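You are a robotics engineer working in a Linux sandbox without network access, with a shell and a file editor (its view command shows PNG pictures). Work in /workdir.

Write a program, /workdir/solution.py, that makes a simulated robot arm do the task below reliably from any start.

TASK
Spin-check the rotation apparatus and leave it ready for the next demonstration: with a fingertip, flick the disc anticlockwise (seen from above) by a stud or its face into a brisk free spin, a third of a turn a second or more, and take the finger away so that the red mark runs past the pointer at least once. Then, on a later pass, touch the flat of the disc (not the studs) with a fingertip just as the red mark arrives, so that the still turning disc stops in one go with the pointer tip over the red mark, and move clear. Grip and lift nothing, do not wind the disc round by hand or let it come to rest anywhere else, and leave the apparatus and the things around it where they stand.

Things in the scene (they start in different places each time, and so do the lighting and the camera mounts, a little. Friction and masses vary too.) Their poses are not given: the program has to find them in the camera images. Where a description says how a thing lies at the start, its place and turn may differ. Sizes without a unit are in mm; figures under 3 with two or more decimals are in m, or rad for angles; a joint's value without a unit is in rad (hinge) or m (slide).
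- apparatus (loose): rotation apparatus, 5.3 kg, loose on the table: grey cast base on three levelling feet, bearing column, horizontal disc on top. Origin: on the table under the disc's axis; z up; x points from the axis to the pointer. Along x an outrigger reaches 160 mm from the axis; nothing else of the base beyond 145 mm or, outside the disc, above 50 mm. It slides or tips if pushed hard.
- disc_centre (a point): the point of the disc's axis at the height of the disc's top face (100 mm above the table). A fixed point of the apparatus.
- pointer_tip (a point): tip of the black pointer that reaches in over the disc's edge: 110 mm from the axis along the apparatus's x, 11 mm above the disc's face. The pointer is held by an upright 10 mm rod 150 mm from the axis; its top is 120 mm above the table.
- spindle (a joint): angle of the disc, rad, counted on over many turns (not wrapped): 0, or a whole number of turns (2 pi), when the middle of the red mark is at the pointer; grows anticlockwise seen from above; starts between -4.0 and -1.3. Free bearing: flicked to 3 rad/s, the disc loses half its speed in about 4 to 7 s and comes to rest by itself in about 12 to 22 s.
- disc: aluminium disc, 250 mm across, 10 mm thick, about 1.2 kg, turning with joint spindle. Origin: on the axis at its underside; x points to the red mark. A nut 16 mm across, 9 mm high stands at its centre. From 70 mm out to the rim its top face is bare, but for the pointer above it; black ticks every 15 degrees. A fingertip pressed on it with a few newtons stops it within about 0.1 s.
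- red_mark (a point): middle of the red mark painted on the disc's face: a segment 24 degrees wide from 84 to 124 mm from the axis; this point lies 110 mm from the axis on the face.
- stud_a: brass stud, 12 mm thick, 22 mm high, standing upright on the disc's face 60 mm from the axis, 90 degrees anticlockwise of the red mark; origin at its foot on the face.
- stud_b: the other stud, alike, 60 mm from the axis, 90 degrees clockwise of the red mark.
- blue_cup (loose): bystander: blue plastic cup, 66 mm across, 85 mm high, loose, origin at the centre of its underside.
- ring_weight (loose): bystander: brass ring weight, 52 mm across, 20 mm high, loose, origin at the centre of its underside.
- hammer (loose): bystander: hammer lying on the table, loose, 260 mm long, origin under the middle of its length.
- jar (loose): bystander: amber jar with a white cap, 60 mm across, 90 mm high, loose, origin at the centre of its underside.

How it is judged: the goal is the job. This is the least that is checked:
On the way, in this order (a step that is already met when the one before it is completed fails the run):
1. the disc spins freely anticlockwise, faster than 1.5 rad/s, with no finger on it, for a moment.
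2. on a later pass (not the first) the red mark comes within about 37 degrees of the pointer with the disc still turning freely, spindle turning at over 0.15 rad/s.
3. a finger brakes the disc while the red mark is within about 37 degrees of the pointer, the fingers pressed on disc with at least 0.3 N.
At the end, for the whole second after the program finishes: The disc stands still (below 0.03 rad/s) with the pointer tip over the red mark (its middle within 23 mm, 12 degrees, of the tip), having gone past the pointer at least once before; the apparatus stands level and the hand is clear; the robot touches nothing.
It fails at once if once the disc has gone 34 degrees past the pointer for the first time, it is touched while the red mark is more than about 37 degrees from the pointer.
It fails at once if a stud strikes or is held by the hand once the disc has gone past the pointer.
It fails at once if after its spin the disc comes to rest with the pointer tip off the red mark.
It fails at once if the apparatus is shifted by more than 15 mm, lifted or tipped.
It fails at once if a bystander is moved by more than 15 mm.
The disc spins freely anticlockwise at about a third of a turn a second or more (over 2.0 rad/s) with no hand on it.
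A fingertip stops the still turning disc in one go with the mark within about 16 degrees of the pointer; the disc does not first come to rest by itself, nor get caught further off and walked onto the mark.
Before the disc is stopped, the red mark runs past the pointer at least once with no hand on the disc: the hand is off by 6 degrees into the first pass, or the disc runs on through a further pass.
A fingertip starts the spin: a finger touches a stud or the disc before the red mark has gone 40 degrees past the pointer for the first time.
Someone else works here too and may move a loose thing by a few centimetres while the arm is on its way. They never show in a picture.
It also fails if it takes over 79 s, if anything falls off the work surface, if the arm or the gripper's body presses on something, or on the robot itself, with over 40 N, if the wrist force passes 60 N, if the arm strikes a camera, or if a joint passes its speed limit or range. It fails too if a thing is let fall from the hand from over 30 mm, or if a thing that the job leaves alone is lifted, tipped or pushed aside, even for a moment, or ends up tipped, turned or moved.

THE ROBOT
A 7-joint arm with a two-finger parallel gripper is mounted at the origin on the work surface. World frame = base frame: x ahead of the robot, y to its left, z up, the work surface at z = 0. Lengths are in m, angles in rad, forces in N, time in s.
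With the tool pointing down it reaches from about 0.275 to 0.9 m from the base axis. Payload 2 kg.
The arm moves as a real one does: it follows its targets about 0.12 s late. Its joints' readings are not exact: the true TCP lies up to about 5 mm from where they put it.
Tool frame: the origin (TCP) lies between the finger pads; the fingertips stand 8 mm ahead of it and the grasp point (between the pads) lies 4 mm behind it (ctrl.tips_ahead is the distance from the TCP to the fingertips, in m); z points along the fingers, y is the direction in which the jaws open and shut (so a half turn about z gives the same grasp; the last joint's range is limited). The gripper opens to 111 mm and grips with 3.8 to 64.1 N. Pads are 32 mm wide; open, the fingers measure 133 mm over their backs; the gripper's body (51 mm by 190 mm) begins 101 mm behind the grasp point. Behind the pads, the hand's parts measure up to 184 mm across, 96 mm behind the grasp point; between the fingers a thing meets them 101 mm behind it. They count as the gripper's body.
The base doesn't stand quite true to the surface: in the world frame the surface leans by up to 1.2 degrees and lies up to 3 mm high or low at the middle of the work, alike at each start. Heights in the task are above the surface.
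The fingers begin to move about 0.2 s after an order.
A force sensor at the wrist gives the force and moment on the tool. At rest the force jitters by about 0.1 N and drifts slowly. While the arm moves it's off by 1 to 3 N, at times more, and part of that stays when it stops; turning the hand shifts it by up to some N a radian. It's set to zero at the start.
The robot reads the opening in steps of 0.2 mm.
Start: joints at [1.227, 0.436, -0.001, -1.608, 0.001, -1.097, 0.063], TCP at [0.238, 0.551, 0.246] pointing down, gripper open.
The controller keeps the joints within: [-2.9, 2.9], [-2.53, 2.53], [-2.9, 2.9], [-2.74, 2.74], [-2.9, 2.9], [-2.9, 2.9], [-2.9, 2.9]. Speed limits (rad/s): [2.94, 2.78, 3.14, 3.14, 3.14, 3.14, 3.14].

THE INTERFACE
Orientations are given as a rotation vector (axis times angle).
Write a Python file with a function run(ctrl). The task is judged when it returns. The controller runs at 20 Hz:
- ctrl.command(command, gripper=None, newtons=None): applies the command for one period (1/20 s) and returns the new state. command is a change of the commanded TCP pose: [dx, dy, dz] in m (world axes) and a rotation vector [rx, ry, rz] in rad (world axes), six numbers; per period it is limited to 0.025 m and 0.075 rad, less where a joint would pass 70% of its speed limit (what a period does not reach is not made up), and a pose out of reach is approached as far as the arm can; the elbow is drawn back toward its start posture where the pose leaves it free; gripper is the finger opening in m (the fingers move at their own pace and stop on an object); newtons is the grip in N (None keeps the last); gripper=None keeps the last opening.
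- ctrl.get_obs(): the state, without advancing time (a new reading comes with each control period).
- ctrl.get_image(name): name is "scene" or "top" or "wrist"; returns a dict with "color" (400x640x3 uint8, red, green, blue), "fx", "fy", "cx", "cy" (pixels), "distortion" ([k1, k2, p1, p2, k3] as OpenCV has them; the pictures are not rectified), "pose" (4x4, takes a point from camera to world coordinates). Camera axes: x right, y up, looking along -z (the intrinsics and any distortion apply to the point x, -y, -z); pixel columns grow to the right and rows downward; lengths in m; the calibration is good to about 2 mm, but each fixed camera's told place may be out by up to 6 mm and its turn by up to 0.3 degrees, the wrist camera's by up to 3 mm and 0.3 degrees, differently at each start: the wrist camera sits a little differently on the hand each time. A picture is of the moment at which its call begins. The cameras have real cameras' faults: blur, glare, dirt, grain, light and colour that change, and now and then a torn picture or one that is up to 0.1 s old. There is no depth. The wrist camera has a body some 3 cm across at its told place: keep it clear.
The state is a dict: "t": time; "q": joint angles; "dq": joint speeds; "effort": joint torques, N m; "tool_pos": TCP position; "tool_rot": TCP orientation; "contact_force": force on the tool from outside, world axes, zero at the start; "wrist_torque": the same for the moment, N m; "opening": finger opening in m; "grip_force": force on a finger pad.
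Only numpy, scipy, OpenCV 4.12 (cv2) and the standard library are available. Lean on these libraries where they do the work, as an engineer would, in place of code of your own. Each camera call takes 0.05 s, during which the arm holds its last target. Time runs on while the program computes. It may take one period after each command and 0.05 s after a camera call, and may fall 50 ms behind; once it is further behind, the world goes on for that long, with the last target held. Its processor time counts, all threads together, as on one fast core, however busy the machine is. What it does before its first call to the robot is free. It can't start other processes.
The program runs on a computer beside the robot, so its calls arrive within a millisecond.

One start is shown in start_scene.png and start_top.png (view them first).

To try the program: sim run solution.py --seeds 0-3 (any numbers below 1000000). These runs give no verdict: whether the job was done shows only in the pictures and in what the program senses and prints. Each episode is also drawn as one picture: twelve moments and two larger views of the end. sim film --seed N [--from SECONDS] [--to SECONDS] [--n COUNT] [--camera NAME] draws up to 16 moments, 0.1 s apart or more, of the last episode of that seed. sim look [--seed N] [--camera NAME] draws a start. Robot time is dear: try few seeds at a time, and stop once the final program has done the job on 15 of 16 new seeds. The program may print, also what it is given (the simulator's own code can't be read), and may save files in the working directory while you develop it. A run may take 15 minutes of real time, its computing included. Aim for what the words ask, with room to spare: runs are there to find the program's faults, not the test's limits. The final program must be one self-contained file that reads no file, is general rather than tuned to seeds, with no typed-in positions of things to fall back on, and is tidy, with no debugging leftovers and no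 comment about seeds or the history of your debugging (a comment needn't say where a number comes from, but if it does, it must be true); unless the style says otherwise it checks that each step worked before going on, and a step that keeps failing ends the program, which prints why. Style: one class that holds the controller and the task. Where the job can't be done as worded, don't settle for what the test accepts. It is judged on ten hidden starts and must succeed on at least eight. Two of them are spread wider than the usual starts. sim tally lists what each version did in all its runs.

View /workdir/start_scene.png

View /workdir/start_top.png

```bash
cd /workdir; ls -la; sim --help; sim run --help; sim look --help; nproc; python3 -c "import scipy,cv2,numpy;print(scipy.__version__,cv2.__version__,numpy.__version__)"; python3 -c "import matplotlib"
```

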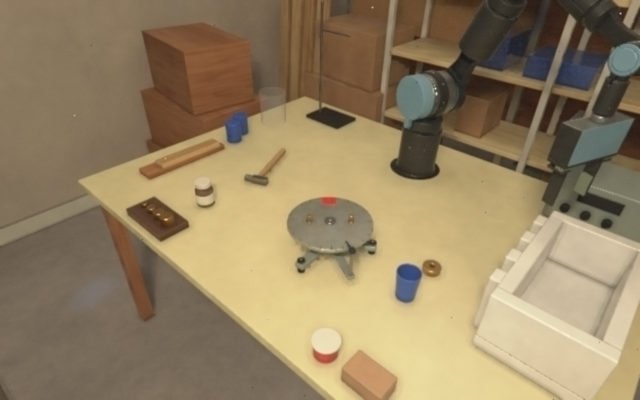

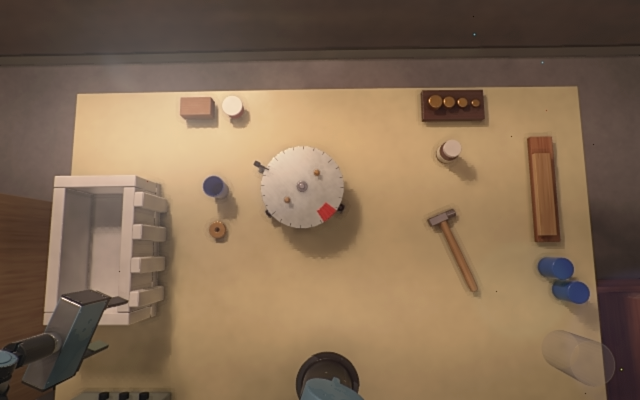

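```text
total 516
drwxr-xr-x  3 agent agent   4096 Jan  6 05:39 .
drwxr-xr-x 23 root  root    4096 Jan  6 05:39 ..
drwxr-xr-x  2 agent agent   4096 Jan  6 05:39 pics
-rw-r--r--  1 agent agent 287534 Jan  1  1970 start_scene.png
-rw-r--r--  1 agent agent 224324 Jan  1  1970 start_top.png
usage: sim [-h] {run,look,film,tally} ...

positional arguments:
  {run,look,film,tally}

options:
  -h, --help            show this help message and exit
usage: sim run [-h] [--seeds SEEDS] [--film] program

positional arguments:
  program

options:
  -h, --help     show this help message and exit
  --seeds SEEDS
  --film
usage: sim look [-h] [--seed SEED] [--camera CAMERA]

options:
  -h, --help       show this help message and exit
  --seed SEED
  --camera CAMERA
4
1.16.1 4.12.0 2.3.5
Traceback (most recent call last):
  File "<string>", line 1, in <module>
    import matplotlib
ModuleNotFoundError: No module named 'matplotlib'
```

```bash
cd /workdir; for s in 1 2 3 4 5 6; do sim look --seed $s --camera top; done; sim look --seed 1 --camera wrist; sim look --seed 1 --camera scene; ls pics; sim tally
```

```text
picture: /workdir/pics/look_1.png
picture: /workdir/pics/look_2.png
picture: /workdir/pics/look_3.png
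picture: /workdir/pics/look_4.png
picture: /workdir/pics/look_5.png
picture: /workdir/pics/look_6.png
picture: /workdir/pics/look_7.png
picture: /workdir/pics/look_8.png
look_1.png
look_2.png
look_3.png
look_4.png
look_5.png
look_6.png
look_7.png
look_8.png
no runs yet
```

```bash
cd /workdir; python3 -c "
import cv2,numpy as np
im=[cv2.imread(f'pics/look_{i}.png') for i in range(1,9)]
print([i.shape for i in im])
cv2.imwrite('m.png',np.vstack([np.hstack(im[i:i+2]) for i in range(0,8,2)]))"
```

View /workdir/m.png

```text
[(400, 640, 3), (400, 640, 3), (400, 640, 3), (400, 640, 3), (400, 640, 3), (400, 640, 3), (400, 640, 3), (400, 640, 3)]
```

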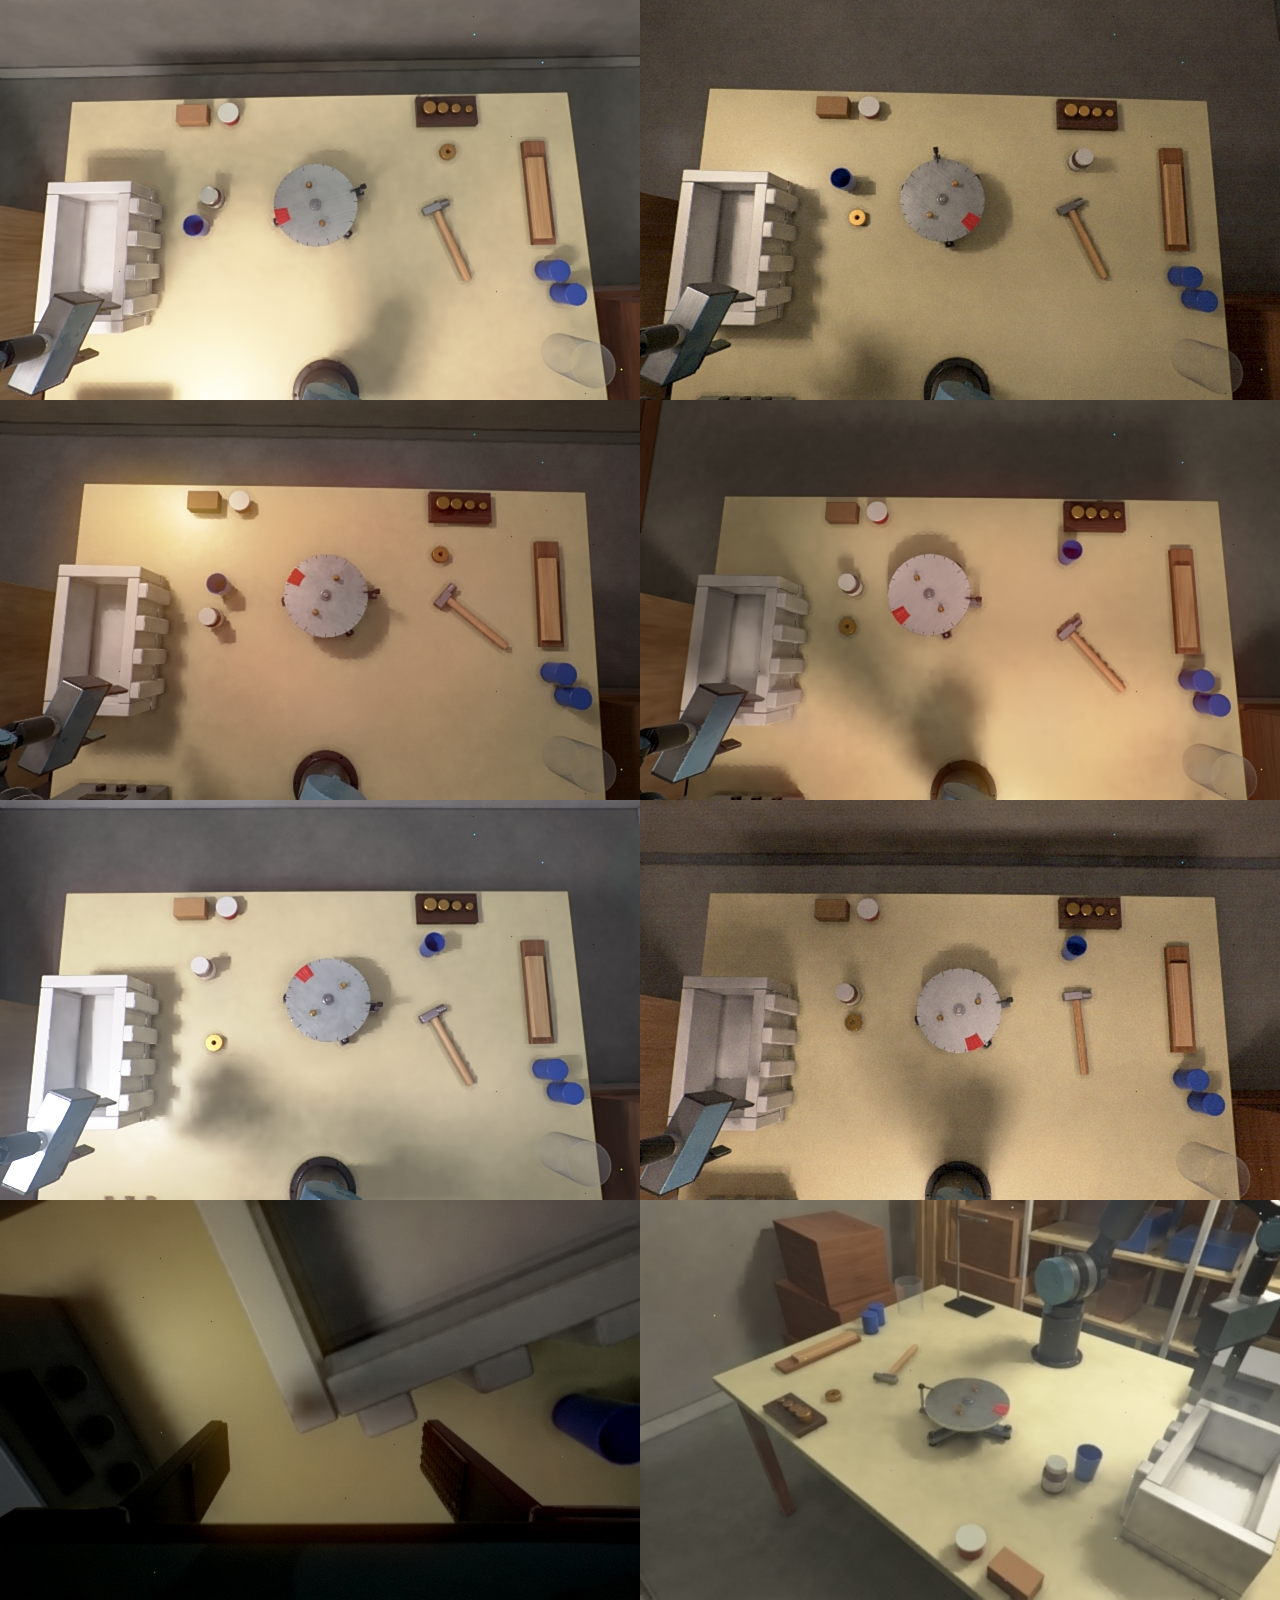

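```bash
cd /workdir; mkdir -p d; cat > ex1.py <<'E'
import numpy as np, pickle, cv2
from scipy.spatial.transform import Rotation as R
np.set_printoptions(precision=4,suppress=True)
def run(ctrl):
    o=ctrl.get_obs(); print(o, ctrl.tips_ahead)
    P=np.array(o['tool_pos']); Q=R.from_rotvec(o['tool_rot']); print(Q.as_matrix())
    log=[];ims=[]
    def snap(tag):
        for n in ('top','scene','wrist'):
            o=ctrl.get_obs(); im=ctrl.get_image(n); ims.append((tag,n,o,im))
    def go(p,q,T,hold=10):
        nonlocal P,Q
        p0,q0=P.copy(),Q; rv=(q*q0.inv()).as_rotvec(); n=int(T*20)
        for i in range(1,n+1+hold):
            s=min(1,i/n); s=s*s*(3-2*s)
            pn=p0+s*(np.array(p)-p0); qn=R.from_rotvec(rv*s)*q0
            o=ctrl.command(np.r_[pn-P,(qn*Q.inv()).as_rotvec()],gripper=0.0); P,Q=pn,qn
            log.append((o,P.copy()))
        print(p,o['tool_pos'],o['q'],o['contact_force'],o['opening'])
    snap('start')
    for t,n,o,im in ims:
        print(n,{k:v for k,v in im.items() if k!='color'})
    T=np.eye(4);T[:3,:3]=Q.as_matrix();T[:3,3]=P
    print('cam in tool',np.linalg.inv(T)@im['pose'])
    Q0=Q
    yaw=lambda a:R.from_rotvec([0,0,a])*Q0
    go(P+[0,0,.08],Q0,.8,0)
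    go([.5,0,.33],yaw(-1.164),3); snap('a')
    go([.5,0,.25],yaw(-1.164),1); snap('b')
    go([.45,0,.15],yaw(-1.164),1); snap('c')
    go([.52,0,.15],yaw(-1.164),.4); go([.45,0,.15],yaw(-1.164),.4)
    go([.45,0,.145],yaw(-1.164),.05);go([.45,0,.15],yaw(-1.164),.05)
    go([.55,-.1,.15],yaw(-1.164+1.57),2); snap('d')
    go([.55,.1,.15],yaw(-1.164-1.57),3.5); snap('e')
    pickle.dump((log,ims),open('d/ex1.pkl','wb'))
E
sim run ex1.py --seeds 1; python3 -c "
import pickle,cv2,numpy as np
log,ims=pickle.load(open('d/ex1.pkl','rb'))
a=[i[3]['color'][...,::-1] for i in ims]
cv2.imwrite('m.png',np.vstack([np.hstack(a[i:i+3]) for i in range(3,18,3)]))"
```

View /workdir/m.png

```text
seed 1: ran (18.9 s)
  peaks (forces smoothed over 0.04 s; joint_speed as a share of its limit): {'wrist_N': 2.01, 'joint_speed': 0.43}
  printed:
    {'t': 0.0, 'q': array([ 1.2274,  0.4363, -0.0011, -1.6082,  0.0007, -1.0971,  0.063 ]), 'dq': array([-0.0024, -0.    ,  0.0028,  0.0026,  0.0018,  0.0018,  0.0011]), 'effort': array([  0.285 , -44.8988,  -1.9353,  15.2194,  -0.6671,  -0.0068,
             0.009 ]), 'tool_pos': array([0.2379, 0.5508, 0.2464]), 'tool_rot': array([-2.6251, -1.7256,  0.0002]), 'contact_force': array([0., 0., 0.]), 'wrist_torque': array([ 0.0026, -0.0059,  0.0017]), 'grip_force': 0.0, 'opening': 0.111241} 0.008
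    [[ 0.3965  0.918  -0.0002]
     [ 0.918  -0.3965  0.    ]
     [-0.0001 -0.0002 -1.    ]]
    top {'fx': 390.29, 'fy': 389.74, 'cx': 325.39, 'cy': 200.27, 'distortion': array([-0.0514,  0.0587, -0.0005,  0.0008, -0.0193]), 'pose': array([[-0.0199,  0.9851, -0.1707,  0.369 ],
           [-0.9998, -0.0202, -0.0002, -0.0035],
           [-0.0036,  0.1707,  0.9853,  1.2416],
           [ 0.    ,  0.    ,  0.    ,  1.    ]])}
    scene {'fx': 414.3333333333333, 'fy': 414.3333333333333, 'cx': 324.27777777777777, 'cy': 203.27777777777777, 'distortion': array([0.02, 0.  , 0.  , 0.  , 0.  ]), 'pose': array([[-0.6529, -0.4589,  0.6026,  1.3034],
           [ 0.7574, -0.3972,  0.5182,  0.6465],
           [ 0.0015,  0.7948,  0.6069,  0.8277],
           [ 0.    ,  0.    ,  0.    ,  1.    ]])}
    wrist {'fx': 359.67777777777775, 'fy': 360.9666666666667, 'cx': 319.5, 'cy': 199.5, 'distortion': array([-0.0603,  0.06  ,  0.    ,  0.    ,  0.    ]), 'pose': array([[ 0.9182,  0.3853,  0.0922,  0.2623],
           [-0.3961,  0.8935,  0.2115,  0.6184],
           [-0.0009, -0.2307,  0.973 ,  0.4364],
           [ 0.    ,  0.    ,  0.    ,  1.    ]])}
    cam in tool [[ 0.0005  0.973   0.2307  0.0717]
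     [ 1.     -0.0006  0.0006 -0.0044]
     [ 0.0008  0.2307 -0.973  -0.1899]
     [ 0.      0.      0.      1.    ]]
    [0.2379 0.5508 0.3264] [0.2381 0.5514 0.3233] [ 1.2206  0.3782  0.0085 -1.4998 -0.0032 -1.2605  0.0664] [0.0422 0.3902 0.4811] 0.000398
    [0.5, 0, 0.33] [0.4999 0.0005 0.3302] [ 0.3352  0.2678 -0.322  -1.6706  0.0897 -1.2179 -0.007 ] [-0.8387  0.0641 -0.2265] 0.000398
    [0.5, 0, 0.25] [0.5002 0.0001 0.2501] [ 0.2483  0.3122 -0.2165 -1.8093  0.0774 -1.028   0.0028] [-0.8021  0.1725  0.3608] 0.000398
    [0.45, 0, 0.15] [0.4502 0.0001 0.1499] [ 0.2243  0.3554 -0.1728 -2.0476  0.0887 -0.7455 -0.002 ] [-0.56   -0.2036  0.4042] 0.000398
    [0.52, 0, 0.15] [0.5201 0.0005 0.151 ] [ 0.1667  0.4435 -0.1225 -1.8904  0.0727 -0.8103  0.006 ] [-0.7127  0.1858 -0.2137] 0.000398
    [0.45, 0, 0.15] [ 0.4502 -0.0001  0.1492] [ 0.1983  0.3495 -0.1408 -2.0543  0.0712 -0.7438  0.0154] [-0.331   0.2829  0.3106] 0.000398
    [0.45, 0, 0.145] [0.45   0.     0.1446] [ 0.1936  0.355  -0.1347 -2.0609  0.07   -0.7308  0.0159] [-0.371  -0.1344 -0.075 ] 0.000398
    [0.45, 0, 0.15] [0.4502 0.0001 0.1504] [ 0.1917  0.3439 -0.1319 -2.0573  0.0658 -0.7431  0.0199] [-0.4674  0.22   -0.1396] 0.000398
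    [0.55, -0.1, 0.15] [ 0.5502 -0.0997  0.1501] [-0.2164  0.4501  0.1417 -1.8546 -0.0826 -0.8424 -1.6035] [0.1055 0.4967 0.2704] 0.000398
    [0.55, 0.1, 0.15] [0.5501 0.0998 0.1501] [ 0.5073  0.5788 -0.3768 -1.7299  0.2638 -0.8828  1.5892] [-0.6789  1.0194  0.1984] 0.000398
seed 1 drawn, picture: /workdir/pics/film_1_1.png
1 run
```

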